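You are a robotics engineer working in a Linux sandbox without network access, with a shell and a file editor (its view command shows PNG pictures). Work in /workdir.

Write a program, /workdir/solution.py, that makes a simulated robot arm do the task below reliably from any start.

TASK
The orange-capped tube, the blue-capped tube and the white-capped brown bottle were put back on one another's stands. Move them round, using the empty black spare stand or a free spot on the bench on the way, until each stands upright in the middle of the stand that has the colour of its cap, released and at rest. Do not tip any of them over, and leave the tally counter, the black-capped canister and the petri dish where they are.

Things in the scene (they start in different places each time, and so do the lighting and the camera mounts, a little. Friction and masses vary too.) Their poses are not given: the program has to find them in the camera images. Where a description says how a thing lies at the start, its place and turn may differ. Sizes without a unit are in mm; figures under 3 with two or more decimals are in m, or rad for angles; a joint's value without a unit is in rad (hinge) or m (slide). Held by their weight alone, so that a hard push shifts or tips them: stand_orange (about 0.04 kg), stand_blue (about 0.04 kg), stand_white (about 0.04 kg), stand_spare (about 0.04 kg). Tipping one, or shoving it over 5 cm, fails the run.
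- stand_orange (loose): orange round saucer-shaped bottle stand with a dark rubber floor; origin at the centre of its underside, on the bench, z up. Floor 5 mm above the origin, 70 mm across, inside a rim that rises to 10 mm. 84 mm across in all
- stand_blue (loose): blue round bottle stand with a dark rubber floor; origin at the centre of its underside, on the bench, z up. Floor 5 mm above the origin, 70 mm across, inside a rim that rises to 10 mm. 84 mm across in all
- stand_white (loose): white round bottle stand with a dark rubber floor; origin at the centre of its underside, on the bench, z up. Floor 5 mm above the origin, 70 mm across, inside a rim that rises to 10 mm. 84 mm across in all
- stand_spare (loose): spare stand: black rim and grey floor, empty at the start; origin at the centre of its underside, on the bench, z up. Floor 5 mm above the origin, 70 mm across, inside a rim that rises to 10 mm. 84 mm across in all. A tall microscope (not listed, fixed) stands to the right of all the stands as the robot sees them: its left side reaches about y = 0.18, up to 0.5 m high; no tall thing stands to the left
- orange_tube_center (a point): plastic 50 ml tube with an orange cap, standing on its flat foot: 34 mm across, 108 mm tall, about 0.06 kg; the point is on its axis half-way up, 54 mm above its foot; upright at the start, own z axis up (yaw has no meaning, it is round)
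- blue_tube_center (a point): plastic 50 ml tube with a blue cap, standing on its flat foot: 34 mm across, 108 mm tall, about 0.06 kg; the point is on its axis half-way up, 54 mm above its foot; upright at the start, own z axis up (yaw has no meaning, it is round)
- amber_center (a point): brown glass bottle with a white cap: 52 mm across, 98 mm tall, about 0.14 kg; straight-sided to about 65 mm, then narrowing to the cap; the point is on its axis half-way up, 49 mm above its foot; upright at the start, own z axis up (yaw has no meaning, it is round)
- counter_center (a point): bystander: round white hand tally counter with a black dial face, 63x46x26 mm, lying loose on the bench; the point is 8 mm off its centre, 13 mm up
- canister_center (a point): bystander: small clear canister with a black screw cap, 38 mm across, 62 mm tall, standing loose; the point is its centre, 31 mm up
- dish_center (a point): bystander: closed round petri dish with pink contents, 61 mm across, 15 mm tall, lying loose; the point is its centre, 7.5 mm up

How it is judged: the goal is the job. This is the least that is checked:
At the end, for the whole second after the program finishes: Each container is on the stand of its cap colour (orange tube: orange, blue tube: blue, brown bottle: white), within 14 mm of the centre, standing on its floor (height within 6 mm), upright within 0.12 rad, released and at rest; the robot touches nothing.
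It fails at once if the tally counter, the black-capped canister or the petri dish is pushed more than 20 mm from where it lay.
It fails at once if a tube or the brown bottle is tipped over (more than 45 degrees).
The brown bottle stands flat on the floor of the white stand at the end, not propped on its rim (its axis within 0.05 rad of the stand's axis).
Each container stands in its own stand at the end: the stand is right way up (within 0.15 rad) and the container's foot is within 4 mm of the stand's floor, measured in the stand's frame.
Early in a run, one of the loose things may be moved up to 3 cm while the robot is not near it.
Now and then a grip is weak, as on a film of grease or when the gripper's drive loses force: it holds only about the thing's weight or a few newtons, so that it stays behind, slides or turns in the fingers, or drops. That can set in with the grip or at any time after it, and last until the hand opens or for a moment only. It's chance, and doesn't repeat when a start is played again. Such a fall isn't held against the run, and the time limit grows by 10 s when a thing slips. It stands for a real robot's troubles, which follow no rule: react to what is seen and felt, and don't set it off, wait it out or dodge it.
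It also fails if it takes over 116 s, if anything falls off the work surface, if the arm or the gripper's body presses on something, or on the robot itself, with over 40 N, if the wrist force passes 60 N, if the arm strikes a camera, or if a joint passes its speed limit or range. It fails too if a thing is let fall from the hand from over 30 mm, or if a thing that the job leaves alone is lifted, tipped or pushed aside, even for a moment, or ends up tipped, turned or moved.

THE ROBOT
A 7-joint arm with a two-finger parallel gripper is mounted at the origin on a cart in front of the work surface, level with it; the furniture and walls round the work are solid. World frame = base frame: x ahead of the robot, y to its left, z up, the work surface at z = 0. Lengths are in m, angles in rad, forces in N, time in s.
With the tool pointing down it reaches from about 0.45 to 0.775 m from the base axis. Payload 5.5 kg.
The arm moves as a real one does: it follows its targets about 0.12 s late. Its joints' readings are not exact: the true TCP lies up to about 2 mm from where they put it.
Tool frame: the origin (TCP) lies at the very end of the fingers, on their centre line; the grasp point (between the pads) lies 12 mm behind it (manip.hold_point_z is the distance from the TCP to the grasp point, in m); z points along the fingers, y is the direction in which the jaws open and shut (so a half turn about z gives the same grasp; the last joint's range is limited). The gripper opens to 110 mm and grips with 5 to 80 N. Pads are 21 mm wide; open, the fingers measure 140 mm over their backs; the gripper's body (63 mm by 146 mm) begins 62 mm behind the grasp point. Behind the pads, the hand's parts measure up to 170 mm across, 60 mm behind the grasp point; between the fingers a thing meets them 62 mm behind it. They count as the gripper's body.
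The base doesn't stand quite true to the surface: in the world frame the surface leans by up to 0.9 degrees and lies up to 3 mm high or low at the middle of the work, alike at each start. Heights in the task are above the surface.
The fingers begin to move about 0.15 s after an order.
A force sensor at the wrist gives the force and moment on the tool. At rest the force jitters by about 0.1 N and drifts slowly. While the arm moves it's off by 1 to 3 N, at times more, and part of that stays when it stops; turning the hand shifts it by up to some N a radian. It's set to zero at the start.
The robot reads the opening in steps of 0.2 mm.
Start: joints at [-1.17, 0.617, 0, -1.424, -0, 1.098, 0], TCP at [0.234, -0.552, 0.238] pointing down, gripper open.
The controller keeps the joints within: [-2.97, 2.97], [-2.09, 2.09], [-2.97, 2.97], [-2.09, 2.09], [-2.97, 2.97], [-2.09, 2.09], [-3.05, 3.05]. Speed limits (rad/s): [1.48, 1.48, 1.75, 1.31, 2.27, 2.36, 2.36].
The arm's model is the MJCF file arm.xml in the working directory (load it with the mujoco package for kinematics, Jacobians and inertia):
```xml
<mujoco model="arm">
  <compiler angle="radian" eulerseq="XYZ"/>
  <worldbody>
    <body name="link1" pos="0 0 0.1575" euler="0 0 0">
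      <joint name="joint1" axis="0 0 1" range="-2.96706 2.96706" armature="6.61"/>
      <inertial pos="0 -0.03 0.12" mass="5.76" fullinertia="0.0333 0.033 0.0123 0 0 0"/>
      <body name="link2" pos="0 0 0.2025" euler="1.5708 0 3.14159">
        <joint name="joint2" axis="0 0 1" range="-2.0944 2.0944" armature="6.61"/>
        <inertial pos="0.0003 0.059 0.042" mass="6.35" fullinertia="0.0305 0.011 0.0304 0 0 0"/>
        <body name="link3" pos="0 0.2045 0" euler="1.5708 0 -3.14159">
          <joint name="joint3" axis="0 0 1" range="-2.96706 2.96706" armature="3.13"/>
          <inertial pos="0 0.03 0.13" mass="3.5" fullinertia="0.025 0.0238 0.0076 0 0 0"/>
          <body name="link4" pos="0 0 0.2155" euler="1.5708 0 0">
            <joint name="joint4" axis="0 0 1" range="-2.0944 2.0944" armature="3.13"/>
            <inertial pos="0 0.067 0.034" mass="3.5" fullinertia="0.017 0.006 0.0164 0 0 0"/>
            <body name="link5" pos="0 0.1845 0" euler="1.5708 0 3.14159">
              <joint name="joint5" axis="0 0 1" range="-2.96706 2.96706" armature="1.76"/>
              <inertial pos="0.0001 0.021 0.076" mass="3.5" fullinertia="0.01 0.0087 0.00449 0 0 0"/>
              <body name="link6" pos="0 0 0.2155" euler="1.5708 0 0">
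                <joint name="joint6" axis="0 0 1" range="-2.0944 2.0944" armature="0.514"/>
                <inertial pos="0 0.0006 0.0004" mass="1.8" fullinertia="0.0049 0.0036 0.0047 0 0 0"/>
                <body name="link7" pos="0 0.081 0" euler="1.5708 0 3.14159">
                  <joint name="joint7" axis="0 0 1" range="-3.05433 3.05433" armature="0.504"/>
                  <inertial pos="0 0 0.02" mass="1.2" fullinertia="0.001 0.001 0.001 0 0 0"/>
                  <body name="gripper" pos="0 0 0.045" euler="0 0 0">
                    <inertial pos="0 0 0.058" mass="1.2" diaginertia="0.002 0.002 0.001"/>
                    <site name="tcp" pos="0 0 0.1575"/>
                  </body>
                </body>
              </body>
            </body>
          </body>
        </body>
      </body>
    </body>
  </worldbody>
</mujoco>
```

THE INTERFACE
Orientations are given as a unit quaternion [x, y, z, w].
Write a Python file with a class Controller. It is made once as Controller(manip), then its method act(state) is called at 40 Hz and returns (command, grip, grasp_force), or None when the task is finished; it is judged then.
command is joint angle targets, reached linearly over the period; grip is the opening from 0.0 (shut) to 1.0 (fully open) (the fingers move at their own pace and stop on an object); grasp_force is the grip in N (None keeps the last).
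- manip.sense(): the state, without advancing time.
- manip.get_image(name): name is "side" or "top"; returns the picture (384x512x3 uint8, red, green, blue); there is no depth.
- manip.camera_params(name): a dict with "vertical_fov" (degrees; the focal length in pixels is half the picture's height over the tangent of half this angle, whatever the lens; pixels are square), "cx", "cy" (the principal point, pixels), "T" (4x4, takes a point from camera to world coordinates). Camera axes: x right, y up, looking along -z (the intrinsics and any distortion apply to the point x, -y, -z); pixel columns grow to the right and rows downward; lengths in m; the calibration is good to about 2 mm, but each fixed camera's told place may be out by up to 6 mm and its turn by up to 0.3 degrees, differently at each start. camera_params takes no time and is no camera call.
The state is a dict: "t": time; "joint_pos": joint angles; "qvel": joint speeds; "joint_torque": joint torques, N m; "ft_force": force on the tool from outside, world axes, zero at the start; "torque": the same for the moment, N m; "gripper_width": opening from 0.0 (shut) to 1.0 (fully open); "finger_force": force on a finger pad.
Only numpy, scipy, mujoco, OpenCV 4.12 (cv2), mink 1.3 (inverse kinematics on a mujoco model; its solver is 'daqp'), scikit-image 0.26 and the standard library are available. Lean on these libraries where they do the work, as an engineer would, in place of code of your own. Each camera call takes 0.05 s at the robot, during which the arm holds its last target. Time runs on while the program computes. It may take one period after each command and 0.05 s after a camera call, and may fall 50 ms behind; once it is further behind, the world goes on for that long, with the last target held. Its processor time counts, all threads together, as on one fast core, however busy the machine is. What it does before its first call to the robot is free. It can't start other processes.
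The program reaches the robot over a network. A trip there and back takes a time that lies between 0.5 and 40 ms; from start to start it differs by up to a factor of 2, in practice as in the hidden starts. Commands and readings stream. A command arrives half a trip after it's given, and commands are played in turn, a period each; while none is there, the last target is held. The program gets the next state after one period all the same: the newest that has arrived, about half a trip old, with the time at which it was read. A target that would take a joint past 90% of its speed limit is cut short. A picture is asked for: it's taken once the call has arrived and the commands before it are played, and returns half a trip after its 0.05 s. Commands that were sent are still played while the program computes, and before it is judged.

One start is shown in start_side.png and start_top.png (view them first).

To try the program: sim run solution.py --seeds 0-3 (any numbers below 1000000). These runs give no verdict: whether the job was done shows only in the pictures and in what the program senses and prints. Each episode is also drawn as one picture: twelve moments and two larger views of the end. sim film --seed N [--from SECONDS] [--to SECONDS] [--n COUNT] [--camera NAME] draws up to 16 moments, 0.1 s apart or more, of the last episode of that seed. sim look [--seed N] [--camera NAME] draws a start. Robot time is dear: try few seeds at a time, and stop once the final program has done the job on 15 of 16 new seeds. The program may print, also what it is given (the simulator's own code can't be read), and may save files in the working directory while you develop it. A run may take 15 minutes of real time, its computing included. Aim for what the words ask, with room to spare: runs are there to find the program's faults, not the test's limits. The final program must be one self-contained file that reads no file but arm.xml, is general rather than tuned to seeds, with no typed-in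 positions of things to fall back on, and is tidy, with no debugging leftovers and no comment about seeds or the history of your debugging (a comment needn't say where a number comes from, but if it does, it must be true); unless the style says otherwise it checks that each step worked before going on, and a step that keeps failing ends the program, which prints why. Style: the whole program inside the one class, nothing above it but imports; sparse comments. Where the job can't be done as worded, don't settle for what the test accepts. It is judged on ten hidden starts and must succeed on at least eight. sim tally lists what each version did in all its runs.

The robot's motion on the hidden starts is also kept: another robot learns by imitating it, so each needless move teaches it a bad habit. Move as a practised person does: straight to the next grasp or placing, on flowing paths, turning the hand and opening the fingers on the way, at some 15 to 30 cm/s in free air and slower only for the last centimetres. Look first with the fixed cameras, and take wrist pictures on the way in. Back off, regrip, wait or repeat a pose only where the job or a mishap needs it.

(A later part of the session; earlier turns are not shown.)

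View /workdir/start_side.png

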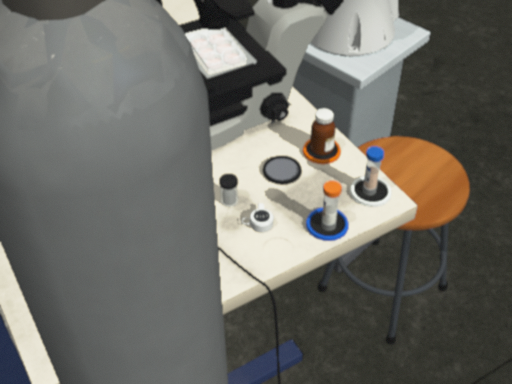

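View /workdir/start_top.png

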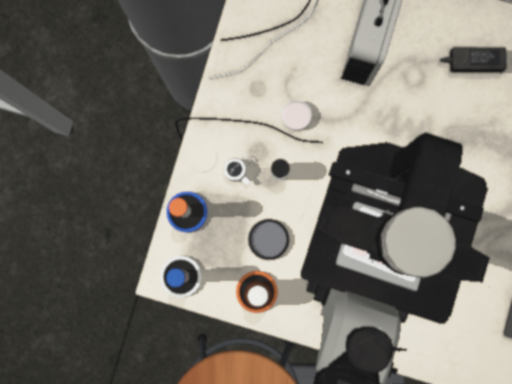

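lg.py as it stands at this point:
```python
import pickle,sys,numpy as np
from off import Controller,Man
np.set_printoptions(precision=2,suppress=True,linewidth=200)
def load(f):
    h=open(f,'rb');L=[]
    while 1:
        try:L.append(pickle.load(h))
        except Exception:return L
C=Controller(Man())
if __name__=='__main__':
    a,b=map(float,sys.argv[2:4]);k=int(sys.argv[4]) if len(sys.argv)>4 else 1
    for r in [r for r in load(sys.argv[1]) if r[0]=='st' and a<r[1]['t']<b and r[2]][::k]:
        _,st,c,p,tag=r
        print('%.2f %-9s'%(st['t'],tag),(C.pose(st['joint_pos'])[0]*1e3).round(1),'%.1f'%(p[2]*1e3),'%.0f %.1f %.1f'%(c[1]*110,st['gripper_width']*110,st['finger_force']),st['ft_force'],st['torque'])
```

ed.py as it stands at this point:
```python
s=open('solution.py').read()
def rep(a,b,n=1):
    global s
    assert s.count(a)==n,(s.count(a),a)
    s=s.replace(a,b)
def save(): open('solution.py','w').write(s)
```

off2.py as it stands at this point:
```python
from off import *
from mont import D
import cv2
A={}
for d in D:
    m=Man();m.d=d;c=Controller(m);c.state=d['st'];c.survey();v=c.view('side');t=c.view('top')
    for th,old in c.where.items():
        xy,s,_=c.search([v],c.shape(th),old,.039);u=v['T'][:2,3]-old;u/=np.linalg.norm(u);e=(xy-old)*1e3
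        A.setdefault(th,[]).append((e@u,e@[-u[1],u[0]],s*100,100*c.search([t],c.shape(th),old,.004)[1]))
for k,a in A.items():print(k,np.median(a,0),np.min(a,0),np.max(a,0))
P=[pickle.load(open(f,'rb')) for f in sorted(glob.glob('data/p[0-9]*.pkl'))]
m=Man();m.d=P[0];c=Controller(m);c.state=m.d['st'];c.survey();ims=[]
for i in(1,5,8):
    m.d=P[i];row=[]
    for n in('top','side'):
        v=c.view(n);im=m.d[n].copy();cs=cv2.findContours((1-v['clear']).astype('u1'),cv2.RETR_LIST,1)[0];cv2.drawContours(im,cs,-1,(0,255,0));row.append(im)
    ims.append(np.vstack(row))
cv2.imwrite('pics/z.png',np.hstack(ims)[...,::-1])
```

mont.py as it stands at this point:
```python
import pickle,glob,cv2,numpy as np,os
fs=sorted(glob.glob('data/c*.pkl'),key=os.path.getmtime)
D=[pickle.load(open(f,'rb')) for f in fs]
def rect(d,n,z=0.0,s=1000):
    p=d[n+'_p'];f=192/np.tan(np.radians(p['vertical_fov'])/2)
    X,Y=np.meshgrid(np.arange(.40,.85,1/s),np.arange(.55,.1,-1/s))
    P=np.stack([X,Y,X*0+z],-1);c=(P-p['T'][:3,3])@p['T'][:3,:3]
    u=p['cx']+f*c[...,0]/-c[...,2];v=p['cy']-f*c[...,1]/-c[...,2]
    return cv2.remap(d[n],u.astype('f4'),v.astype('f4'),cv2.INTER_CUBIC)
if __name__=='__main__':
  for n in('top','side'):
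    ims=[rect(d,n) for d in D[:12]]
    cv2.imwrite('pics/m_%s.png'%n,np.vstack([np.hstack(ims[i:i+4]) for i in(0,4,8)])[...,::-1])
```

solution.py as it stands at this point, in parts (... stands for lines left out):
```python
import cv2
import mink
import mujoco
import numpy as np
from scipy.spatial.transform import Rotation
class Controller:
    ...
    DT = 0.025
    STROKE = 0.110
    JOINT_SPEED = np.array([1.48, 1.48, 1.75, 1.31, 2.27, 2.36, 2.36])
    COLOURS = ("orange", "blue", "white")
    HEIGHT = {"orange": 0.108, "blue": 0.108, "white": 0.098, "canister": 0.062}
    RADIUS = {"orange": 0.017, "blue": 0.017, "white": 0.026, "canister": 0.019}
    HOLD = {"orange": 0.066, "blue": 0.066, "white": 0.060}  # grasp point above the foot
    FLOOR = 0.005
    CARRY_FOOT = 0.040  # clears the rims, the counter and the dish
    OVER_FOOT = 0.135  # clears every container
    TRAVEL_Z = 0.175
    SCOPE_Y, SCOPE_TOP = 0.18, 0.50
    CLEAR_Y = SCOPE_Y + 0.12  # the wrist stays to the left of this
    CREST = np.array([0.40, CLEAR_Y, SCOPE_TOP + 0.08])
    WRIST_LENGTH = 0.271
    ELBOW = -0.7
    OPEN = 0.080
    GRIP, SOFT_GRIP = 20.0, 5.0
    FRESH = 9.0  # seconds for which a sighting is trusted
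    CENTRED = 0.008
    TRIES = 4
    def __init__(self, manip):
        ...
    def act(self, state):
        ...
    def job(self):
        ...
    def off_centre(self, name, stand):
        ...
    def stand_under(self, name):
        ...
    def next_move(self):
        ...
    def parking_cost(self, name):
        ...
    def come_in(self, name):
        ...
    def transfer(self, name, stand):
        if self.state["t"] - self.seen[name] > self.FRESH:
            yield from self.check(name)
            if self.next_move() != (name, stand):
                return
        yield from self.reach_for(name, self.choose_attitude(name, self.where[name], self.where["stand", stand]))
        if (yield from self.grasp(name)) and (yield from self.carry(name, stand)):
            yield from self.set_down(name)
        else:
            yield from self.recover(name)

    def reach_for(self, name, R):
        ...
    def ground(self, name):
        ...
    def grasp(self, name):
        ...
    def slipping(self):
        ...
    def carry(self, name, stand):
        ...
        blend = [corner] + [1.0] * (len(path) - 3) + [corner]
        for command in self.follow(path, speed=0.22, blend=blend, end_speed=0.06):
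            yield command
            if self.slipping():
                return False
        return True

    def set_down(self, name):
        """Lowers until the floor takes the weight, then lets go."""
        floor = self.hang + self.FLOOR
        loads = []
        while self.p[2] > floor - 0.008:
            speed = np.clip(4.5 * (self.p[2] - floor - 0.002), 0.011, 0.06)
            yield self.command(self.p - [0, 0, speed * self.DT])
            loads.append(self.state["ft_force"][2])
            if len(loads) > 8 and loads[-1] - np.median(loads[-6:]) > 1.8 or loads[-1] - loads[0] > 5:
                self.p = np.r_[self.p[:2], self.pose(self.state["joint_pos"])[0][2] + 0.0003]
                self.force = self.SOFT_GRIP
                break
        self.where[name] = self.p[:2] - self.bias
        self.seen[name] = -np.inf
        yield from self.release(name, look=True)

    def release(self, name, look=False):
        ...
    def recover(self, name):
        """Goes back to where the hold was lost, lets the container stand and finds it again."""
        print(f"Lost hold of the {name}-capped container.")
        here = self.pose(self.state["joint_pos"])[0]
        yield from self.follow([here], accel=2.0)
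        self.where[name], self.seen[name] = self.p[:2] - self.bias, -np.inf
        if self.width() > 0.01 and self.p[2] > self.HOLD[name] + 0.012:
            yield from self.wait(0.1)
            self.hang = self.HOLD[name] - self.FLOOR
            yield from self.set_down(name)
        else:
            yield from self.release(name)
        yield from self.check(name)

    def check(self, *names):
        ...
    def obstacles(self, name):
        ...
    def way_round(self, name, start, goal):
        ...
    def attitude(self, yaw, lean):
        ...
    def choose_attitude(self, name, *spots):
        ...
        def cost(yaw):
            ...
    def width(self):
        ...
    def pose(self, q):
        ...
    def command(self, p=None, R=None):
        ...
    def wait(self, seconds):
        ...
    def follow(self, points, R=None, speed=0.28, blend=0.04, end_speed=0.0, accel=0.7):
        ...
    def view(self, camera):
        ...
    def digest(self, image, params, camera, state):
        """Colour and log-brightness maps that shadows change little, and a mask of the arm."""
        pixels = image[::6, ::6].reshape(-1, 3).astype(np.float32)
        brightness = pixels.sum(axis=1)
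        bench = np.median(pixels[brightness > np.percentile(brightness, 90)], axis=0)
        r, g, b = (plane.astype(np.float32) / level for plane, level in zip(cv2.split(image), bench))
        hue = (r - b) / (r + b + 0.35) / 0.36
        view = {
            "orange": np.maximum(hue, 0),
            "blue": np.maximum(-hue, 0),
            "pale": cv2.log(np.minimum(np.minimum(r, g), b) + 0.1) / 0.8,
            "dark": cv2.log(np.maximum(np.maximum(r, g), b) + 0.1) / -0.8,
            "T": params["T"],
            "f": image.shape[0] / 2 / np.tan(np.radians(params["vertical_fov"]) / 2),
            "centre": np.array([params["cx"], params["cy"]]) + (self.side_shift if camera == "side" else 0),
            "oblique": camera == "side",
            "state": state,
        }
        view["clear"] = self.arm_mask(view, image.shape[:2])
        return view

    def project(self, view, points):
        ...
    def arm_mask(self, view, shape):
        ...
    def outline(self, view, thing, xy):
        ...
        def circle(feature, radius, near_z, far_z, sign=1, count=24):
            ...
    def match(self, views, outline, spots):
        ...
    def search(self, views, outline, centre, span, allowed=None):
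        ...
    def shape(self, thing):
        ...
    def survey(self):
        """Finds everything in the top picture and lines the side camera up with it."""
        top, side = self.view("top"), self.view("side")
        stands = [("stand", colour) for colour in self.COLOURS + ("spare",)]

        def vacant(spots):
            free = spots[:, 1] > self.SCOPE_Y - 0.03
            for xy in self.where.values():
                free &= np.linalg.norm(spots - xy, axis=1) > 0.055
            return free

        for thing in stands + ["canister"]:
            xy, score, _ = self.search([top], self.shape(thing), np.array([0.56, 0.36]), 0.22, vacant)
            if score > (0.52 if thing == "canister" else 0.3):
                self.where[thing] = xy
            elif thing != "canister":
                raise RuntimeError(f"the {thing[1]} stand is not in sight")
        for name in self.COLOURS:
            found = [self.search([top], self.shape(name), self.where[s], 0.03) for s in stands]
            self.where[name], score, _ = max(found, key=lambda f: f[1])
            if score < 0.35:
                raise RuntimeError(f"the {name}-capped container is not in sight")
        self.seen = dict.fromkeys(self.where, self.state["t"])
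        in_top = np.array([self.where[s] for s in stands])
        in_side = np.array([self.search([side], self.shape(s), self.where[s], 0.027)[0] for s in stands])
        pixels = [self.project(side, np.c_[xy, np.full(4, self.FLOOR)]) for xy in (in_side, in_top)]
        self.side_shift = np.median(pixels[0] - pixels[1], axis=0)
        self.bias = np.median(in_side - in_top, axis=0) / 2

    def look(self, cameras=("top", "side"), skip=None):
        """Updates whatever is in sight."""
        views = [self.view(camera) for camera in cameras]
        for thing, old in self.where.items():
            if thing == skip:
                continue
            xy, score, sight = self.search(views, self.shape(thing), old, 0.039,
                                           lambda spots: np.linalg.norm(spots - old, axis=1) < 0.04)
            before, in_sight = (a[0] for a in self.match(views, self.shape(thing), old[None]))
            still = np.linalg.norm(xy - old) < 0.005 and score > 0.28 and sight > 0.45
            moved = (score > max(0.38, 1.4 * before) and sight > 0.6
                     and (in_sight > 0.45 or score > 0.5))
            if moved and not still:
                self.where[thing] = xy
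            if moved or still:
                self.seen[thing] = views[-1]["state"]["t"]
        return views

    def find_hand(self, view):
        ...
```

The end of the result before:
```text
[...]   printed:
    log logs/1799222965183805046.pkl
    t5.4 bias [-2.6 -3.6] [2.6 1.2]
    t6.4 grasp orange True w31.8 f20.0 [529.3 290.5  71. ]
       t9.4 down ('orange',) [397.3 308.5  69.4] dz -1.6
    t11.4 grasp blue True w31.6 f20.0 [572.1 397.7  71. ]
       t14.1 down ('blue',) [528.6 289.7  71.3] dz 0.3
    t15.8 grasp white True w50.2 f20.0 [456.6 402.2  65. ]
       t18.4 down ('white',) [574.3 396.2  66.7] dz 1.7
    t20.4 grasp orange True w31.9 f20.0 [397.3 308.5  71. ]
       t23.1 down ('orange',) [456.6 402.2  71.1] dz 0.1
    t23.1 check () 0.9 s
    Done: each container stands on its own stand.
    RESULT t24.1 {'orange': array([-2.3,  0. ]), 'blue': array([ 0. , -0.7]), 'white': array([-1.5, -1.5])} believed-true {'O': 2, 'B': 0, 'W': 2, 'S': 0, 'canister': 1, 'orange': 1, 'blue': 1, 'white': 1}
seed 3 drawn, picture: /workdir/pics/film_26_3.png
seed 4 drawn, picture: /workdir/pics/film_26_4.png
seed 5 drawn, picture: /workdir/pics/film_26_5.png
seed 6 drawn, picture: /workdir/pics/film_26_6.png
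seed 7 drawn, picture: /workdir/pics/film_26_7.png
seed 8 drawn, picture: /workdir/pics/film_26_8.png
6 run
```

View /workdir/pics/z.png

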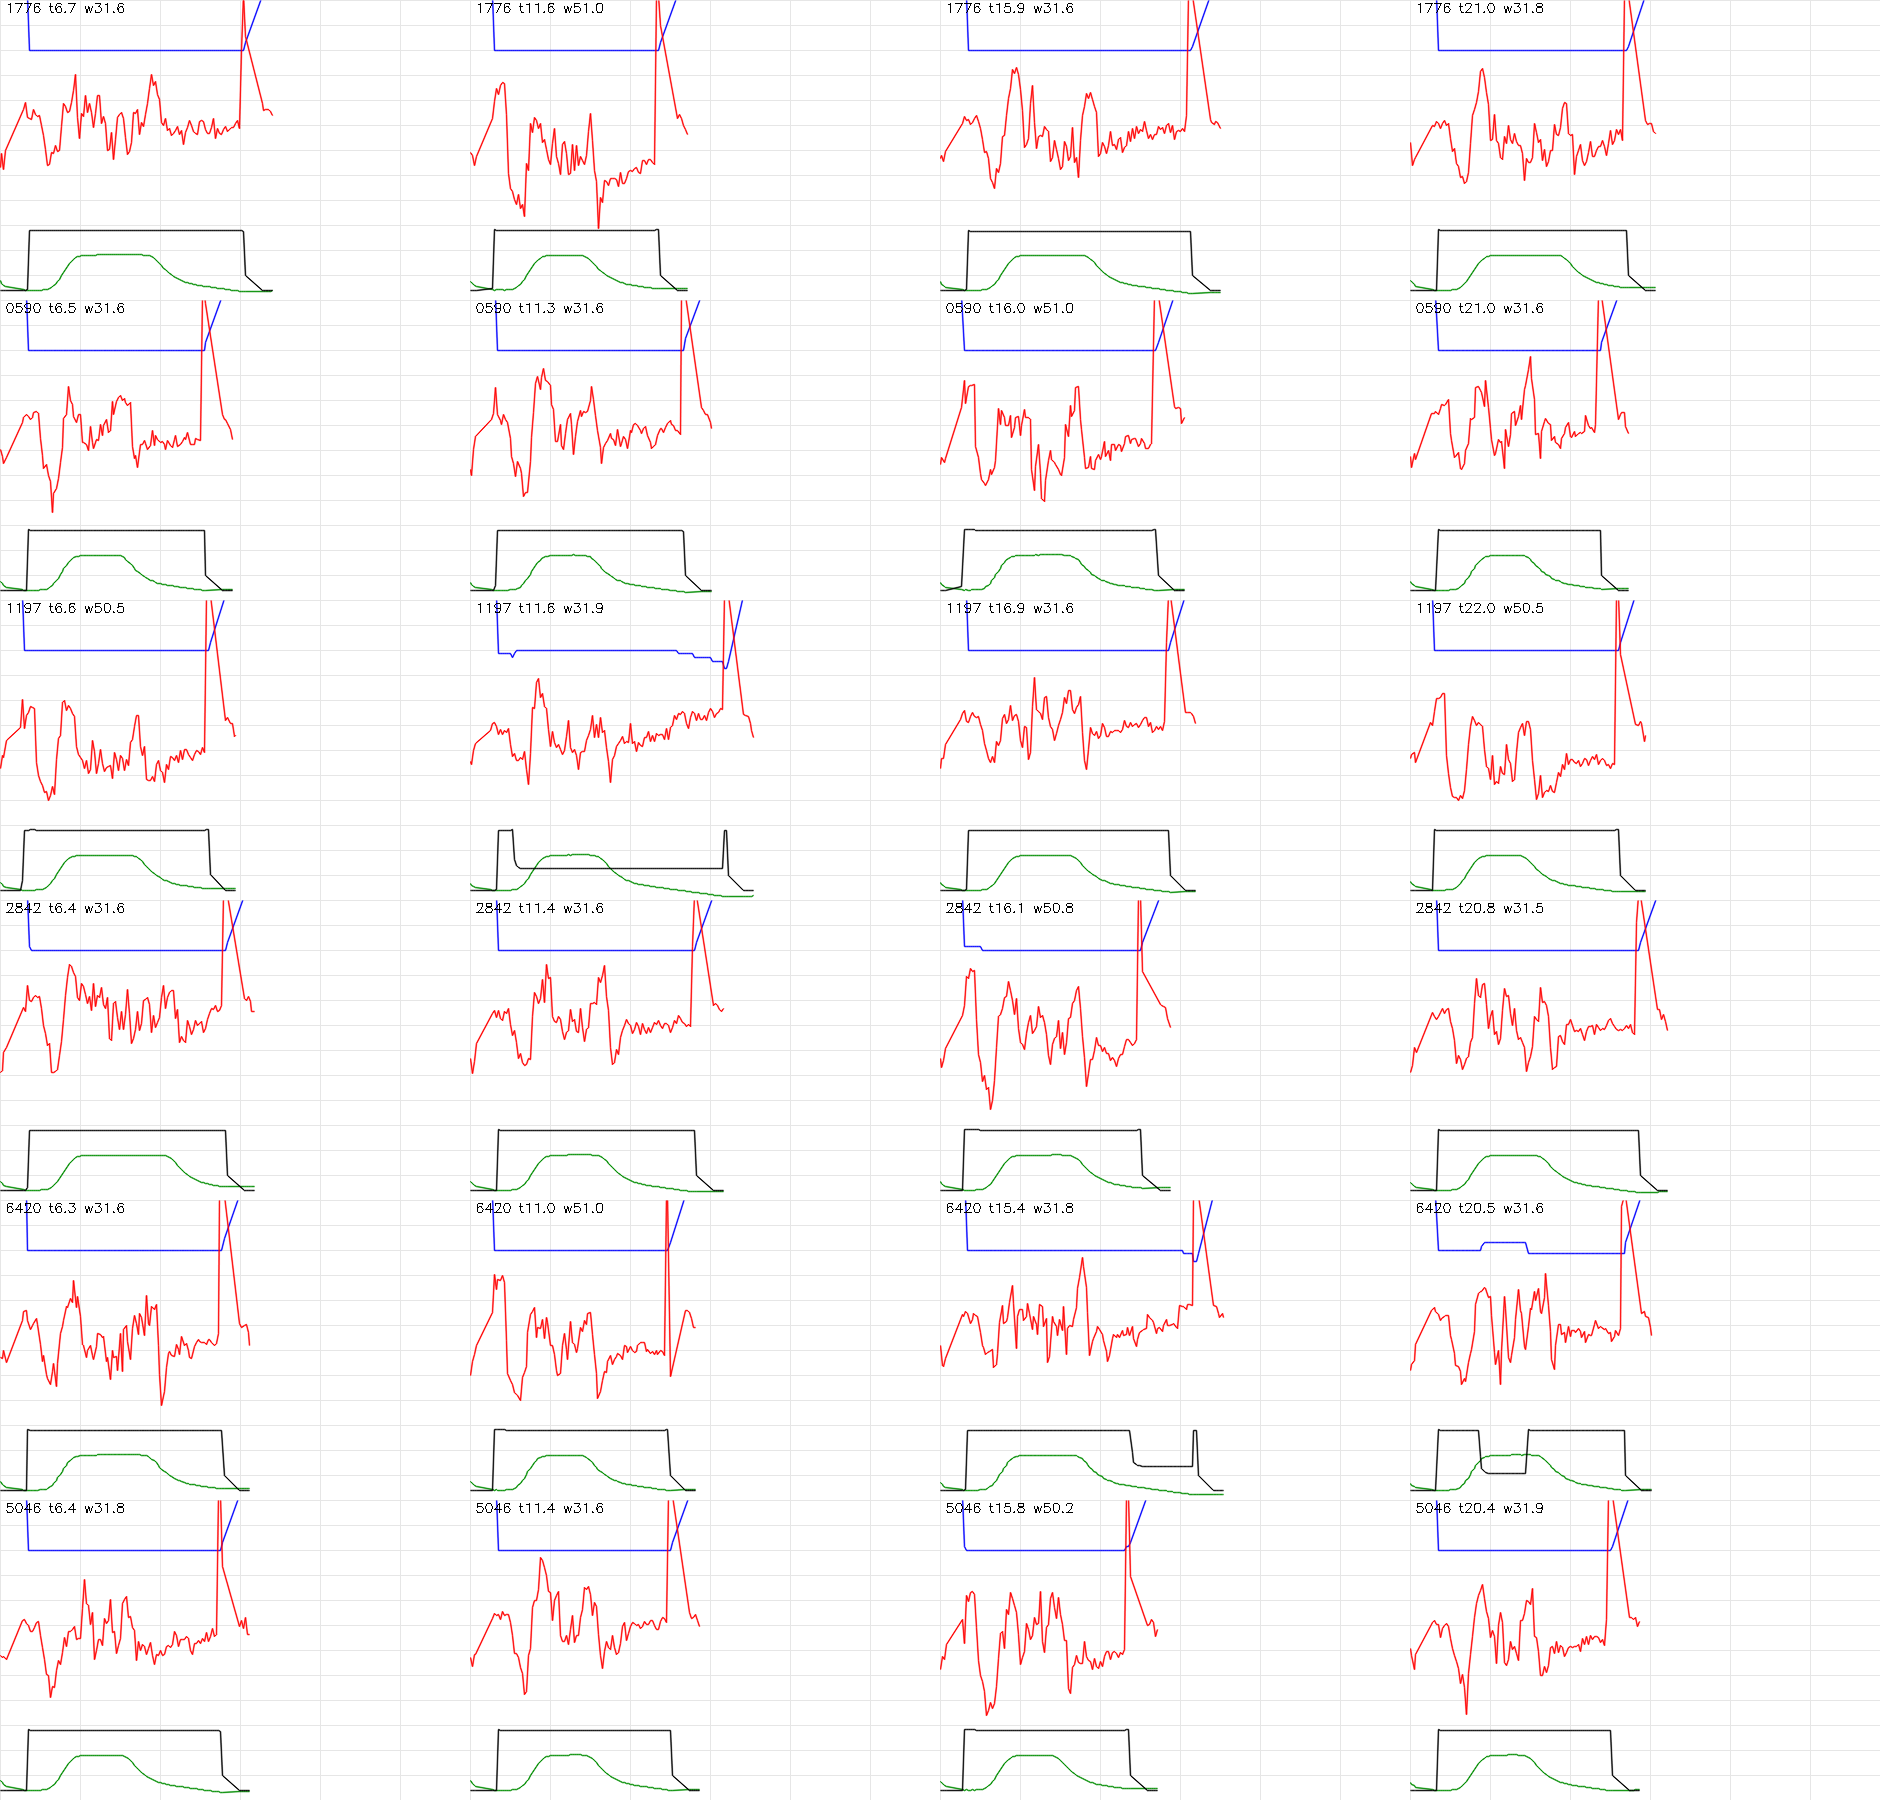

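```bash
cd /workdir; cat > rv.py <<'E'
import cv2
from lg import *
ims=[]
def show(f,t0,t1,pic=True):
  for r in load(f):
    if r[0]=='im' and r[1]=='side' and t0<r[4]['t']<t1:
        _,cam,im,p,st,where,C.side_shift,C.bias,_=r;v=C.digest(im,p,cam,st);l='%.1f '%st['t'];im=im.copy()
        for th,old in where.items():
            xy,s,si=C.search([v],C.shape(th),old,.039,lambda s:np.linalg.norm(s-old,axis=1)<.04);l+=(th[1][0].upper() if th[0]=='stand' else th[0])+' %.2f/%.1f/%2.0f | '%(s,si,np.linalg.norm(xy-old)*1e3)
        print(l);cv2.drawContours(im,cv2.findContours((1-v['clear']).astype('u1'),cv2.RETR_LIST,1)[0],-1,(0,255,0))
        ims.append(cv2.resize(im[70:280,200:430],None,fx=2,fy=2))
if __name__=='__main__':
  a=sys.argv[1:]
  for i in range(0,len(a),3):show(a[i],float(a[i+1]),float(a[i+2]))
  while len(ims)%4:ims.append(ims[0]*0)
  cv2.imwrite('pics/z.png',np.vstack([np.hstack(ims[i:i+4]) for i in range(0,len(ims),4)])[...,::-1])
E
python rv.py logs/*1197.pkl 20 29.3 logs/*6420.pkl 23.5 25.5
```

View /workdir/pics/z.png

```text
22.2 O 0.64/1.0/ 2 | B 0.51/1.0/ 2 | W 0.75/1.0/ 1 | S 0.46/0.8/ 1 | c 0.60/1.0/ 1 | o 0.72/1.0/ 1 | b 0.61/1.0/ 2 | w 0.37/0.2/13 | 
24.8 O 0.64/1.0/ 2 | B 0.47/1.0/ 2 | W 0.71/0.8/ 1 | S 0.62/1.0/ 1 | c 0.65/1.0/ 1 | o 0.73/1.0/ 0 | b 0.59/1.0/ 2 | w 0.38/0.2/25 | 
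25.9 O 0.63/1.0/ 2 | B 0.48/1.0/ 2 | W 0.62/1.0/ 1 | S 0.62/1.0/ 1 | c 0.65/1.0/ 2 | o 0.71/1.0/ 1 | b 0.63/1.0/ 2 | w 0.53/1.0/ 5 | 
26.9 O 0.62/1.0/ 2 | B 0.50/1.0/ 1 | W 0.64/1.0/ 2 | S 0.62/1.0/ 1 | c 0.65/1.0/ 2 | o 0.69/1.0/ 1 | b 0.68/1.0/ 2 | w 0.53/1.0/ 5 | 
29.2 O 0.64/1.0/ 2 | B 0.54/1.0/ 2 | W 0.64/1.0/ 1 | S 0.61/1.0/ 1 | c 0.65/1.0/ 2 | o 0.69/1.0/ 1 | b 0.65/1.0/ 1 | w 0.50/1.0/ 5 | 
24.5 O 0.58/1.0/ 4 | B 0.37/1.0/ 1 | W 0.48/1.0/ 1 | S 0.55/1.0/ 0 | c 0.70/1.0/ 1 | o 0.38/1.0/ 3 | b 0.26/1.0/ 3 | w 0.30/1.0/ 2 | 
25.5 O 0.57/1.0/ 5 | B 0.42/1.0/ 1 | W 0.46/1.0/ 1 | S 0.54/1.0/ 0 | c 0.70/1.0/ 1 | o 0.37/1.0/ 3 | b 0.31/1.0/ 3 | w 0.34/1.0/ 2 |
```

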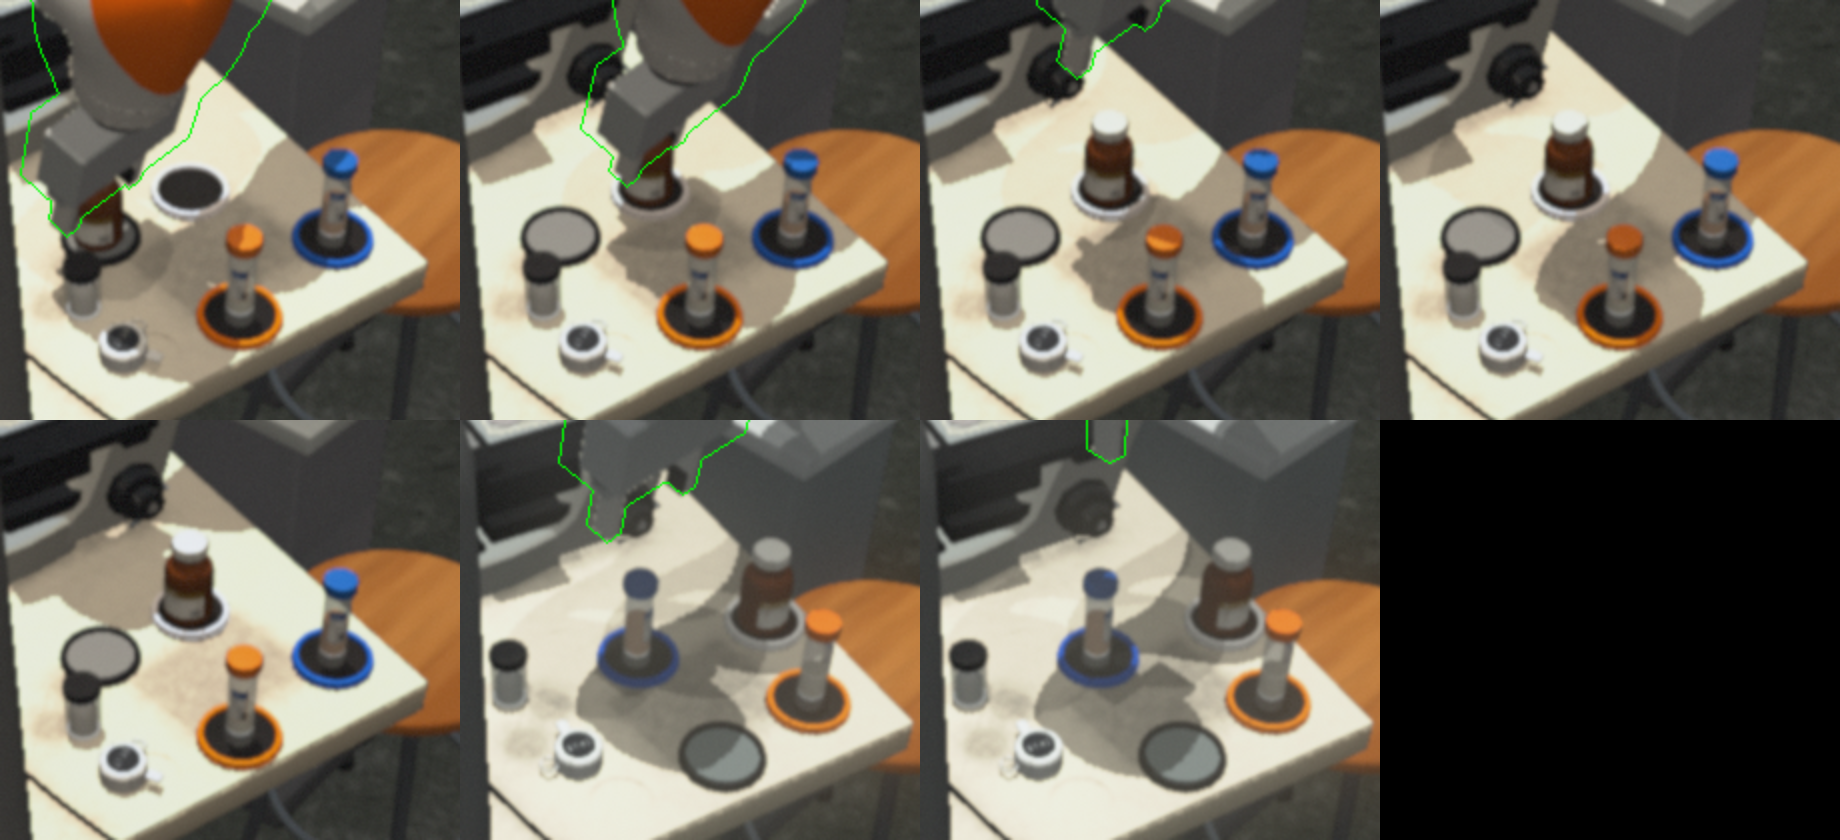

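```bash
cd /workdir; python - <<'E'
import ed
from ed import rep,save
rep('''        r, g, b = (plane.astype(np.float32) / level for plane, level in zip(cv2.split(image), bench))
''','''        haze = 0.8 * np.percentile(pixels, 1, axis=0)
        r, g, b = (np.maximum(plane - np.float32(low), 0) / np.float32(high - low)
                   for plane, low, high in zip(cv2.split(image), haze, bench))
''')
a=ed.s.index("            still = np");b=ed.s.index("        return views\n")
ed.s=ed.s[:a]+'''            if np.linalg.norm(xy - old) < 0.007 and score > 0.25 and sight > 0.45:
                if thing[0] == "stand" and sight > 0.8:
                    self.where[thing] = 0.6 * old + 0.4 * xy
            elif score > max(0.4, 1.4 * before) and sight > 0.6 and (in_sight > 0.45 or score > 0.55):
                self.where[thing] = xy
            else:
                continue
            self.seen[thing] = views[-1]["state"]["t"]
'''+ed.s[b:]
save()
E
python off2.py; cat > marg.py <<'E'
import glob
from lg import *
T={};Fa={}
for f in glob.glob('logs/*.pkl')+glob.glob('old/*.pkl'):
  for r in load(f):
    if r[0]=='im' and r[1]=='side' and r[5]:
        _,cam,im,p,st,where,C.side_shift,C.bias,_=r;v=C.digest(im,p,cam,st);hp=C.pose(st['joint_pos'])[0]
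        for th,old in where.items():
            if th[0]!='stand' and np.linalg.norm(hp[:2]-old)<.02 and hp[2]<.12:continue
            xy,s,si=C.search([v],C.shape(th),old,.006)
            if si>.6:T.setdefault(th,[]).append((s,np.linalg.norm(xy-old)*1e3))
            xy,s2,si2=C.search([v],C.shape(th),old,.039,lambda s:abs(np.linalg.norm(s-old,axis=1)-.026)<.014)
            if si2>.6:Fa.setdefault(th,[]).append(s2)
            if si2>.6 and s2>.38 and s2>s:print('spurious',f,st['t'],th,s,si,s2,si2)
for k in T:a=np.array(T[k]);print(k,len(a),np.percentile(a[:,0],[0,5,50]),np.percentile(a[:,1],[50,95,100]),'false',np.percentile(Fa[k],[50,95,100]))
from mont import D
for d in D:
    m=Man();m.d=d;c=Controller(m);c.state=d['st'];c.survey();t=c.view('top');l=[]
    for th in [k for k in c.where if k[0]=='stand']+['canister']:
        l.append(c.search([t],c.shape(th),np.array([.56,.36]),.22,lambda s:(s[:,1]>.15)&np.all([np.linalg.norm(s-w,axis=1)>(.03 if th!='canister' else .055) for k,w in c.where.items() if k==th or th=='canister' or th[1]=='spare'],0))[1])
    print(np.array(l),end=' ')
E
python marg.py
```

```text
('stand', 'orange') [-0.5  0.2 55.9 57. ] [-1.6 -1.3 42.  52.2] [ 2.8  1.1 62.9 65.2]
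('stand', 'blue') [ 0.6  0.1 56.5 64.5] [-2.1 -0.9 47.8 61.6] [ 2.3  0.6 63.  69.7]
('stand', 'white') [-1.1  0.  75.6 86.3] [-2.7 -0.6 53.9 79.5] [ 0.6  1.6 79.1 88.6]
('stand', 'spare') [ 0.4  0.  70.5 74.5] [-1.5 -0.7 46.3 64.9] [ 2.1  0.6 80.7 80.6]
orange [-0.2 -0.  62.  70.1] [-3.7 -1.7 49.7 63.5] [ 1.2  0.5 87.1 75.1]
blue [-1.2 -0.  74.2 78.1] [-4.4 -0.8 47.1 74. ] [ 0.4  1.  83.1 80.2]
white [ 1.1 -0.2 63.6 93.8] [-0.6 -1.9 50.4 86.9] [ 3.1  1.9 80.8 95.4]
canister [ 0.  -0.4 73.2 80.3] [-3.2 -1.6 60.4 70.4] [ 2.1  1.  79.1 82.1]
('stand', 'orange') 87 [0.46 0.51 0.63] [2.12 4.74 6.05] false [0.13 0.28 0.4 ]
('stand', 'blue') 86 [0.38 0.44 0.56] [1.68 3.65 4.37] false [0.13 0.19 0.21]
('stand', 'white') 89 [0.55 0.6  0.74] [1.06 3.18 3.75] false [0.27 0.39 0.42]
canister 71 [0.49 0.57 0.73] [1.68 2.7  3.18] false [0.3  0.35 0.37]
orange 53 [0.42 0.45 0.69] [1.68 3.18 3.18] false [0.28 0.4  0.41]
blue 59 [0.35 0.45 0.75] [1.5  3.18 3.35] false [0.31 0.36 0.4 ]
white 65 [0.41 0.48 0.62] [2.25 4.55 6.05] false [0.44 0.52 0.54]
('stand', 'spare') 77 [0.32 0.44 0.64] [0.75 2.12 2.12] false [0.09 0.14 0.19]
[0.08 0.09 0.68 0.17 0.36] [0.07 0.09 0.7  0.17 0.37] [0.1  0.08 0.56 0.2  0.39] [0.07 0.08 0.66 0.17 0.33] [0.06 0.1  0.54 0.21 0.37] [0.09 0.08 0.71 0.17 0.42] [0.09 0.07 0.55 0.18 0.35] [0.07 0.1  0.73 0.19 0.38] [0.07 0.09 0.72 0.22 0.37] [0.06 0.12 0.72 0.17 0.39] [0.08 0.1  0.45 0.17 0.33] [0.1  0.09 0.65 0.2  0.39] [0.07 0.08 0.5  0.21 0.33] [0.09 0.08 0.64 0.15 0.39] [0.07 0.11 0.72 0.18 0.38]
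```

```bash
cd /workdir; python - <<'E'
import ed
from ed import rep,save
rep('for colour in self.COLOURS + ("spare",)]','for colour in ("orange", "blue", "spare", "white")]')
rep('0.52 if thing','0.55 if thing')
rep("def set_down(self, name):","def set_down(self, name, top_speed=0.06):")
rep("0.011, 0.06)","0.011, top_speed)")
rep('''            yield from self.set_down(name)
        else:
            yield from self.release(name)''','''            yield from self.set_down(name, top_speed=0.02)
        else:
            yield from self.release(name)''')
save()
E
cat > shut.py <<'E'
def job(s):
    s.config.update(s.state["joint_pos"]);s.p,s.R=s.pose(s.state["joint_pos"]);s.elbow=0;s.survey();s.first='white'
    yield from s.come_in('white')
    home=s.stand_under('white');s.FRESH=1e3
    while s.state['t']<105:
        yield from s.transfer('white','spare' if s.stand_under('white')!='spare' else home)
Controller.job=job
E
mv logs/* old; cat solution.py devtail.py shut.py > dev.py; sim run dev.py --seeds 9-10 | grep -v "True w5[01].. f[12][09]"
```

```text
seed 9: stopped at 92.87 s: the program stopped with an error, or used up its computing time (92.87 s, 0.17 s of it while the program computed)
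  peaks (forces smoothed over 0.04 s; joint_speed as a share of its limit): {'wrist_N': 32.27, 'joint_speed': 0.72}
  printed:
    Traceback (most recent call last):
      File "/workdir/dev.py", line 538, in act
        c=super().act(st); s.put('st',st,c,s.p.copy(),s.tag); return c
      File "/workdir/dev.py", line 54, in act
        return next(self.steps, None)
      File "/workdir/dev.py", line 570, in job
        yield from s.transfer('white','spare' if s.stand_under('white')!='spare' else home)
      File "/workdir/dev.py", line 129, in transfer
        yield from self.set_down(name)
      File "/workdir/dev.py", line 557, in g
        o=s.tag; s.tag=n; s.f0=t0=s.state['t']; r=yield from f(s,*a,**k); s.tag=o
                                                  ^^^^^^^^^^^^^^^^^^^^^^
      File "/workdir/dev.py", line 196, in set_down
        yield from self.release(name, look=True)
      File "/workdir/dev.py", line 203, in release
        self.look(skip=name)
        ~~~~~~~~~^^^^^^^^^^^
      File "/workdir/dev.py", line 542, in look
        old=dict(s.where); v=super().look(*a,**k)
                             ~~~~~~~~~~~~^^^^^^^^
      File "/workdir/dev.py", line 489, in look
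        views = [self.view(camera) for camera in cameras]
                 ~~~~~~~~~^^^^^^^^
      File "/workdir/dev.py", line 346, in view
        return self.digest(image, self.manip.camera_params(camera), camera, self.manip.sense())
               ~~~~~~~~~~~^^^^^^^^^^^^^^^^^^^^^^^^^^^^^^^^^^^^^^^^^^^^^^^^^^^^^^^^^^^^^^^^^^^^^
      File "/workdir/dev.py", line 540, in digest
        s.put('im',cam,im,p,st,dict(s.where),s.side_shift,s.bias,s.state); return super().digest(im,p,cam,st)
        ~~~~~^^^^^^^^^^^^^^^^^^^^^^^^^^^^^^^^^^^^^^^^^^^^^^^^^^^^^^^^^^^^
      File "/workdir/dev.py", line 536, in put
        def put(s,*a): pickle.dump(a,s.fh); s.fh.flush()
                       ~~~~~~~~~~~^^^^^^^^
    OSError: [Errno 27] File too large
    log logs/1799223086214287181.pkl
    t3.1 moved {('stand', 'orange'): array([0., 0.]), ('stand', 'spare'): array([0., 0.])}
    t5.3 moved {('stand', 'orange'): array([0.9, 0. ]), ('stand', 'blue'): array([-0.6,  0. ]), ('stand', 'spare'): array([0.3, 0. ]), ('stand', 'white'): array([-0.6, -0.3])}
    t5.3 bias [-0.7  1.1] [-4.  -0.3]
    t6.6 moved {('stand', 'orange'): array([ 0. , -0.3]), ('stand', 'blue'): array([-0.3,  0. ]), ('stand', 'spare'): array([ 0. , -0.3]), ('stand', 'white'): array([-0.3,  0. ])}
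    t9.4 moved {('stand', 'orange'): array([1.5, 0.3]), ('stand', 'blue'): array([0.3, 0. ]), ('stand', 'spare'): array([0. , 0.3]), ('stand', 'white'): array([-0.3,  0. ])}
       t9.6 down ('white',) [442.  412.4  64.4] dz -0.6
    t10.5 moved {('stand', 'orange'): array([0.9, 0. ]), ('stand', 'spare'): array([0., 0.])}
    t9.6 check ('white',) 0.9 s
    t11.6 moved {('stand', 'orange'): array([0.3, 0. ])}
    t14.3 moved {('stand', 'orange'): array([0.9, 0.3]), ('stand', 'blue'): array([-0.3,  0. ]), ('stand', 'spare'): array([ 0. , -0.3])}
       t14.4 down ('white',) [412.3 227.5  66.3] dz 1.3
    t15.4 moved {('stand', 'orange'): array([0.3, 0. ]), ('stand', 'blue'): array([-0.3,  0. ]), ('stand', 'spare'): array([0.3, 0. ])}
    t14.4 check ('white',) 0.9 s
    t16.5 moved {('stand', 'orange'): array([ 0. , -0.3]), ('stand', 'spare'): array([0., 0.])}
    t17.2 carry failed after 0.32 w49.6 f20.0
    Lost hold of the white-capped container.
    t17.7 moved {('stand', 'orange'): array([0.3, 0.6])}
       t17.9 down ('white',) [412.2 227.5  76.4] dz 16.4
    t18.8 moved {('stand', 'orange'): array([0., 0.])}
    t17.9 check ('white',) 0.9 s
    t22.8 moved {('stand', 'orange'): array([-0.9,  0. ]), ('stand', 'blue'): array([0.3, 0. ]), ('stand', 'spare'): array([0. , 0.3])}
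       t23.0 down ('white',) [442.3 412.4  64.3] dz -0.7
    t23.9 moved {('stand', 'orange'): array([-0.3,  0. ]), ('stand', 'blue'): array([0.3, 0. ]), ('stand', 'spare'): array([0., 0.])}
    t23.0 check ('white',) 0.9 s
    t25.1 moved {('stand', 'orange'): array([-0.3,  0. ])}
    t27.7 moved {('stand', 'orange'): array([0.6, 0.3]), ('stand', 'blue'): array([-0.3,  0. ]), ('stand', 'spare'): array([ 0. , -0.3])}
       t27.9 down ('white',) [412.3 228.1  66.3] dz 1.3
    t28.8 moved {('stand', 'orange'): array([0.3, 0. ]), ('stand', 'blue'): array([-0.3,  0. ])}
    t27.9 check ('white',) 0.9 s
    t30.0 moved {('stand', 'orange'): array([ 0. , -0.3])}
    t32.8 moved {('stand', 'orange'): array([-0.6,  0. ]), ('stand', 'blue'): array([0.3, 0. ]), ('stand', 'spare'): array([0. , 0.3])}
       t33.0 down ('white',) [442.3 412.4  64.3] dz -0.7
    t33.9 moved {('stand', 'orange'): array([-0.3,  0. ]), ('stand', 'blue'): array([0.3, 0. ])}
    t33.0 check ('white',) 0.9 s
    t35.1 moved {('stand', 'orange'): array([-0.3,  0. ])}
    t37.7 moved {('stand', 'orange'): array([0.3, 0.3]), ('stand', 'blue'): array([-0.3,  0. ]), ('stand', 'spare'): array([ 0. , -0.3])}
       t37.9 down ('white',) [412.  228.1  66.3] dz 1.3
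    t38.8 moved {('stand', 'orange'): array([0.3, 0. ]), ('stand', 'blue'): array([-0.3,  0. ])}
    t37.9 check ('white',) 0.9 s
    t40.0 moved {('stand', 'orange'): array([ 0.3, -0.3])}
    t42.8 moved {('stand', 'orange'): array([-0.3,  0. ]), ('stand', 'blue'): array([0.3, 0. ]), ('stand', 'spare'): array([0. , 0.3])}
       t43.0 down ('white',) [442.3 412.4  64.4] dz -0.6
    t43.9 moved {('stand', 'orange'): array([-0.3,  0. ]), ('stand', 'blue'): array([0.3, 0. ])}
    t43.0 check ('white',) 0.9 s
    t45.1 moved {('stand', 'orange'): array([-0.3,  0. ])}
    t47.7 moved {('stand', 'orange'): array([0.3, 0.3]), ('stand', 'blue'): array([-0.3,  0. ]), ('stand', 'spare'): array([ 0. , -0.3])}
       t47.9 down ('white',) [412.  228.1  66.3] dz 1.3
    t48.8 moved {('stand', 'orange'): array([0.3, 0. ]), ('stand', 'blue'): array([-0.3,  0. ])}
    t47.9 check ('white',) 0.9 s
    t50.0 moved {('stand', 'orange'): array([ 0.3, -0.3])}
    t52.8 moved {('stand', 'orange'): array([-0.6,  0. ]), ('stand', 'blue'): array([0.3, 0. ]), ('stand', 'spare'): array([0. , 0.3])}
       t53.0 down ('white',) [442.3 412.4  64.4] dz -0.6
    t53.9 moved {('stand', 'orange'): array([-0.3,  0. ]), ('stand', 'blue'): array([0.3, 0. ])}
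    t53.0 check ('white',) 0.9 s
    t57.7 moved {('stand', 'orange'): array([0.3, 0.3]), ('stand', 'blue'): array([-0.3,  0. ]), ('stand', 'spare'): array([ 0. , -0.3])}
       t57.9 down ('white',) [412.  228.1  66.3] dz 1.3
    t58.8 moved {('stand', 'orange'): array([0.3, 0. ]), ('stand', 'blue'): array([-0.3,  0. ])}
    t57.9 check ('white',) 0.9 s
    t60.0 moved {('stand', 'orange'): array([ 0.3, -0.3])}
    t62.8 moved {('stand', 'orange'): array([-0.6,  0. ]), ('stand', 'blue'): array([0.3, 0. ]), ('stand', 'spare'): array([0. , 0.3])}
       t63.0 down ('white',) [442.3 412.4  64.4] dz -0.6
    t63.9 moved {('stand', 'orange'): array([-0.3,  0. ]), ('stand', 'blue'): array([0.3, 0. ])}
    t63.0 check ('white',) 0.9 s
    t67.7 moved {('stand', 'orange'): array([0.3, 0.3]), ('stand', 'blue'): array([-0.3,  0. ]), ('stand', 'spare'): array([ 0. , -0.3])}
       t67.9 down ('white',) [412.  228.1  66.3] dz 1.3
    t68.8 moved {('stand', 'orange'): array([0.3, 0. ]), ('stand', 'blue'): array([-0.3,  0. ])}
    t67.9 check ('white',) 0.9 s
    t70.0 moved {('stand', 'orange'): array([ 0.3, -0.3])}
    t72.8 moved {('stand', 'orange'): array([-0.3,  0. ]), ('stand', 'blue'): array([0.3, 0. ]), ('stand', 'spare'): array([0. , 0.3])}
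       t73.0 down ('white',) [442.3 412.4  64.3] dz -0.7
    t73.9 moved {('stand', 'orange'): array([-0.3,  0. ]), ('stand', 'blue'): array([0.3, 0. ])}
    t73.0 check ('white',) 0.9 s
    t75.0 moved {('stand', 'orange'): array([-0.3,  0. ])}
    t77.7 moved {('stand', 'orange'): array([0.3, 0.3]), ('stand', 'blue'): array([-0.3,  0. ]), ('stand', 'spare'): array([ 0. , -0.3])}
       t77.9 down ('white',) [412.  228.1  66.3] dz 1.3
    t78.8 moved {('stand', 'orange'): array([0.3, 0. ]), ('stand', 'blue'): array([-0.3,  0. ])}
    t77.9 check ('white',) 0.9 s
    t80.0 moved {('stand', 'orange'): array([ 0.3, -0.3])}
    t82.8 moved {('stand', 'orange'): array([-0.3,  0. ]), ('stand', 'blue'): array([0.3, 0. ]), ('stand', 'spare'): array([0. , 0.3])}
       t83.0 down ('white',) [442.3 412.4  64.4] dz -0.6
    t83.9 moved {('stand', 'orange'): array([-0.3,  0. ]), ('stand', 'blue'): array([0.3, 0. ])}
    t83.0 check ('white',) 0.9 s
    t85.0 moved {('stand', 'orange'): array([-0.3,  0. ])}
    t87.7 moved {('stand', 'orange'): array([0.3, 0.3]), ('stand', 'blue'): array([-0.3,  0. ]), ('stand', 'spare'): array([ 0. , -0.3])}
       t87.9 down ('white',) [412.  228.1  66.3] dz 1.3
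    t88.8 moved {('stand', 'orange'): array([0.3, 0. ]), ('stand', 'blue'): array([-0.3,  0. ])}
    t87.9 check ('white',) 0.9 s
    t90.0 moved {('stand', 'orange'): array([ 0.3, -0.3])}
seed 10: stopped at 92.55 s: the program stopped with an error, or used up its computing time (92.55 s, 0.17 s of it while the program computed)
  peaks (forces smoothed over 0.04 s; joint_speed as a share of its limit): {'wrist_N': 11.9, 'joint_speed': 0.72}
  printed:
    Traceback (most recent call last):
      File "/workdir/dev.py", line 538, in act
        c=super().act(st); s.put('st',st,c,s.p.copy(),s.tag); return c
                           ~~~~~^^^^^^^^^^^^^^^^^^^^^^^^^^^^
      File "/workdir/dev.py", line 536, in put
        def put(s,*a): pickle.dump(a,s.fh); s.fh.flush()
                                            ~~~~~~~~~~^^
    OSError: [Errno 27] File too large
    log logs/1799223086162616700.pkl
    t3.1 moved {('stand', 'orange'): array([0., 0.]), ('stand', 'blue'): array([0., 0.])}
    t5.4 moved {('stand', 'orange'): array([0., 0.]), ('stand', 'blue'): array([0.6, 0.6]), ('stand', 'white'): array([0.3, 0. ])}
    t5.4 bias [-0.7  1.7] [ 2.8 -1.5]
    t6.7 moved {('stand', 'blue'): array([0.6, 0.3])}
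    t9.4 moved {('stand', 'orange'): array([1.5, 0. ]), ('stand', 'spare'): array([-0.3, -0.3]), ('stand', 'white'): array([-0.3,  0. ])}
       t9.6 down ('white',) [585.1 407.8  64.3] dz -0.7
    t10.5 moved {('stand', 'orange'): array([0.6, 0. ]), ('stand', 'blue'): array([-0.3, -0.3]), ('stand', 'spare'): array([0. , 0.3]), ('stand', 'white'): array([-0.3,  0. ])}
    t9.6 check ('white',) 0.9 s
    t11.7 moved {('stand', 'orange'): array([0.6, 0. ]), ('stand', 'spare'): array([ 0. , -0.3]), ('stand', 'white'): array([0., 0.])}
    t14.1 moved {('stand', 'orange'): array([0.6, 0. ]), ('stand', 'blue'): array([0.3, 0.3])}
       t14.2 down ('white',) [568.3 231.5  68.7] dz 3.7
    t15.2 moved {('stand', 'orange'): array([ 0.3, -0.3]), ('stand', 'blue'): array([0.3, 0.3]), ('stand', 'spare'): array([0. , 0.3]), ('stand', 'white'): array([0.3, 0. ])}
    t14.2 check ('white',) 0.9 s
    t16.3 moved {('stand', 'orange'): array([ 0.3, -0.3]), ('stand', 'blue'): array([0., 0.]), ('stand', 'spare'): array([0., 0.])}
    t19.1 moved {('stand', 'orange'): array([0.3, 0.3]), ('stand', 'white'): array([-0.3,  0. ])}
       t19.2 down ('white',) [584.8 407.8  64.3] dz -0.7
    t20.2 moved {('stand', 'orange'): array([0.3, 0. ]), ('stand', 'blue'): array([-0.6, -0.3])}
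    t19.2 check ('white',) 0.9 s
    t23.9 moved {('stand', 'blue'): array([0.3, 0.3]), ('stand', 'white'): array([0.3, 0.3])}
       t24.1 down ('white',) [570.1 231.2  66.2] dz 1.2
    t25.0 moved {('stand', 'orange'): array([0.3, 0. ]), ('stand', 'blue'): array([0.3, 0. ]), ('stand', 'white'): array([0., 0.])}
    t24.1 check ('white',) 0.9 s
    t26.2 moved {('stand', 'blue'): array([0., 0.]), ('stand', 'white'): array([0.3, 0.3])}
    t28.9 moved {('stand', 'white'): array([-0.3, -0.3])}
       t29.1 down ('white',) [584.8 407.8  64.3] dz -0.7
    t30.0 moved {('stand', 'blue'): array([-0.6, -0.3]), ('stand', 'white'): array([-0.3,  0. ])}
    t29.1 check ('white',) 0.9 s
    t33.7 moved {('stand', 'blue'): array([0.3, 0.3]), ('stand', 'white'): array([ 0.3, -0.3])}
       t33.9 down ('white',) [570.4 231.2  66.2] dz 1.2
    t34.8 moved {('stand', 'blue'): array([0.3, 0. ]), ('stand', 'white'): array([0.3, 0. ])}
    t33.9 check ('white',) 0.9 s
    t36.0 moved {('stand', 'blue'): array([0., 0.])}
    t38.7 moved {('stand', 'white'): array([-0.3,  0. ])}
       t38.9 down ('white',) [584.8 407.8  64.3] dz -0.7
    t39.8 moved {('stand', 'blue'): array([-0.6, -0.3]), ('stand', 'white'): array([-0.3,  0. ])}
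    t38.9 check ('white',) 0.9 s
    t43.6 moved {('stand', 'blue'): array([0.3, 0.3]), ('stand', 'white'): array([0.3, 0.3])}
       t43.8 down ('white',) [570.4 231.2  66.2] dz 1.2
    t44.7 moved {('stand', 'blue'): array([0.3, 0. ]), ('stand', 'white'): array([0., 0.])}
    t43.8 check ('white',) 0.9 s
    t45.8 moved {('stand', 'white'): array([0.3, 0.3])}
    t48.6 moved {('stand', 'white'): array([-0.3, -0.3])}
       t48.8 down ('white',) [584.8 407.8  64.3] dz -0.7
    t49.7 moved {('stand', 'blue'): array([-0.6, -0.3]), ('stand', 'white'): array([-0.3,  0. ])}
    t48.8 check ('white',) 0.9 s
    t53.4 moved {('stand', 'blue'): array([0.3, 0.3]), ('stand', 'white'): array([ 0.3, -0.3])}
       t53.6 down ('white',) [570.4 231.2  66.2] dz 1.2
    t54.5 moved {('stand', 'blue'): array([0.3, 0. ]), ('stand', 'white'): array([0., 0.])}
    t53.6 check ('white',) 0.9 s
    t55.7 moved {('stand', 'white'): array([0.3, 0. ])}
    t58.4 moved {('stand', 'white'): array([-0.3,  0. ])}
       t58.6 down ('white',) [584.8 407.8  64.3] dz -0.7
    t59.5 moved {('stand', 'blue'): array([-0.6, -0.3]), ('stand', 'white'): array([-0.3,  0. ])}
    t58.6 check ('white',) 0.9 s
    t63.3 moved {('stand', 'blue'): array([0.3, 0.3]), ('stand', 'white'): array([0.3, 0.3])}
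       t63.5 down ('white',) [570.4 231.2  66.2] dz 1.2
    t64.4 moved {('stand', 'orange'): array([0.3, 0.3]), ('stand', 'blue'): array([0.3, 0. ]), ('stand', 'spare'): array([0.3, 0. ]), ('stand', 'white'): array([0., 0.])}
    t63.5 check ('white',) 0.9 s
    t65.5 moved {('stand', 'blue'): array([0., 0.]), ('stand', 'white'): array([ 0.3, -0.3])}
    t68.3 moved {('stand', 'white'): array([-0.3,  0. ])}
       t68.5 down ('white',) [585.1 407.8  64.3] dz -0.7
    t69.4 moved {('stand', 'blue'): array([-0.6, -0.3]), ('stand', 'white'): array([-0.3,  0. ])}
    t68.5 check ('white',) 0.9 s
    t70.6 moved {('stand', 'spare'): array([ 0. , -0.3])}
    t73.1 moved {('stand', 'blue'): array([0.3, 0.3]), ('stand', 'white'): array([0.3, 0.3])}
       t73.3 down ('white',) [570.7 231.5  66.2] dz 1.2
    t74.2 moved {('stand', 'blue'): array([0.3, 0. ]), ('stand', 'spare'): array([0. , 0.3])}
    t73.3 check ('white',) 0.9 s
    t75.4 moved {('stand', 'blue'): array([0., 0.]), ('stand', 'white'): array([ 0.3, -0.3])}
    t78.2 moved {('stand', 'white'): array([-0.3,  0. ])}
       t78.3 down ('white',) [585.1 407.8  64.3] dz -0.7
    t79.3 moved {('stand', 'blue'): array([-0.6, -0.3]), ('stand', 'white'): array([-0.3,  0. ])}
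    t78.3 check ('white',) 0.9 s
    t80.4 moved {('stand', 'spare'): array([ 0. , -0.3])}
    t83.0 moved {('stand', 'blue'): array([0.3, 0.3]), ('stand', 'white'): array([0.3, 0.3])}
       t83.2 down ('white',) [570.7 231.5  66.2] dz 1.2
    t84.1 moved {('stand', 'blue'): array([0.3, 0. ]), ('stand', 'spare'): array([0. , 0.3])}
    t83.2 check ('white',) 0.9 s
    t85.3 moved {('stand', 'blue'): array([0., 0.]), ('stand', 'white'): array([ 0.3, -0.3])}
    t88.0 moved {('stand', 'white'): array([-0.3,  0. ])}
       t88.2 down ('white',) [585.1 407.8  64.3] dz -0.7
    t89.1 moved {('stand', 'blue'): array([-0.6, -0.3]), ('stand', 'white'): array([-0.3,  0. ])}
    t88.2 check ('white',) 0.9 s
    t90.3 moved {('stand', 'spare'): array([ 0. , -0.3])}
    Exception ignored in: <_io.BufferedWriter name='logs/1799223086162616700.pkl'>
    OSError: [Errno 27] File too large
seed 9 drawn, picture: /workdir/pics/film_28_9.png
seed 10 drawn, picture: /workdir/pics/film_28_10.png
2 run
```

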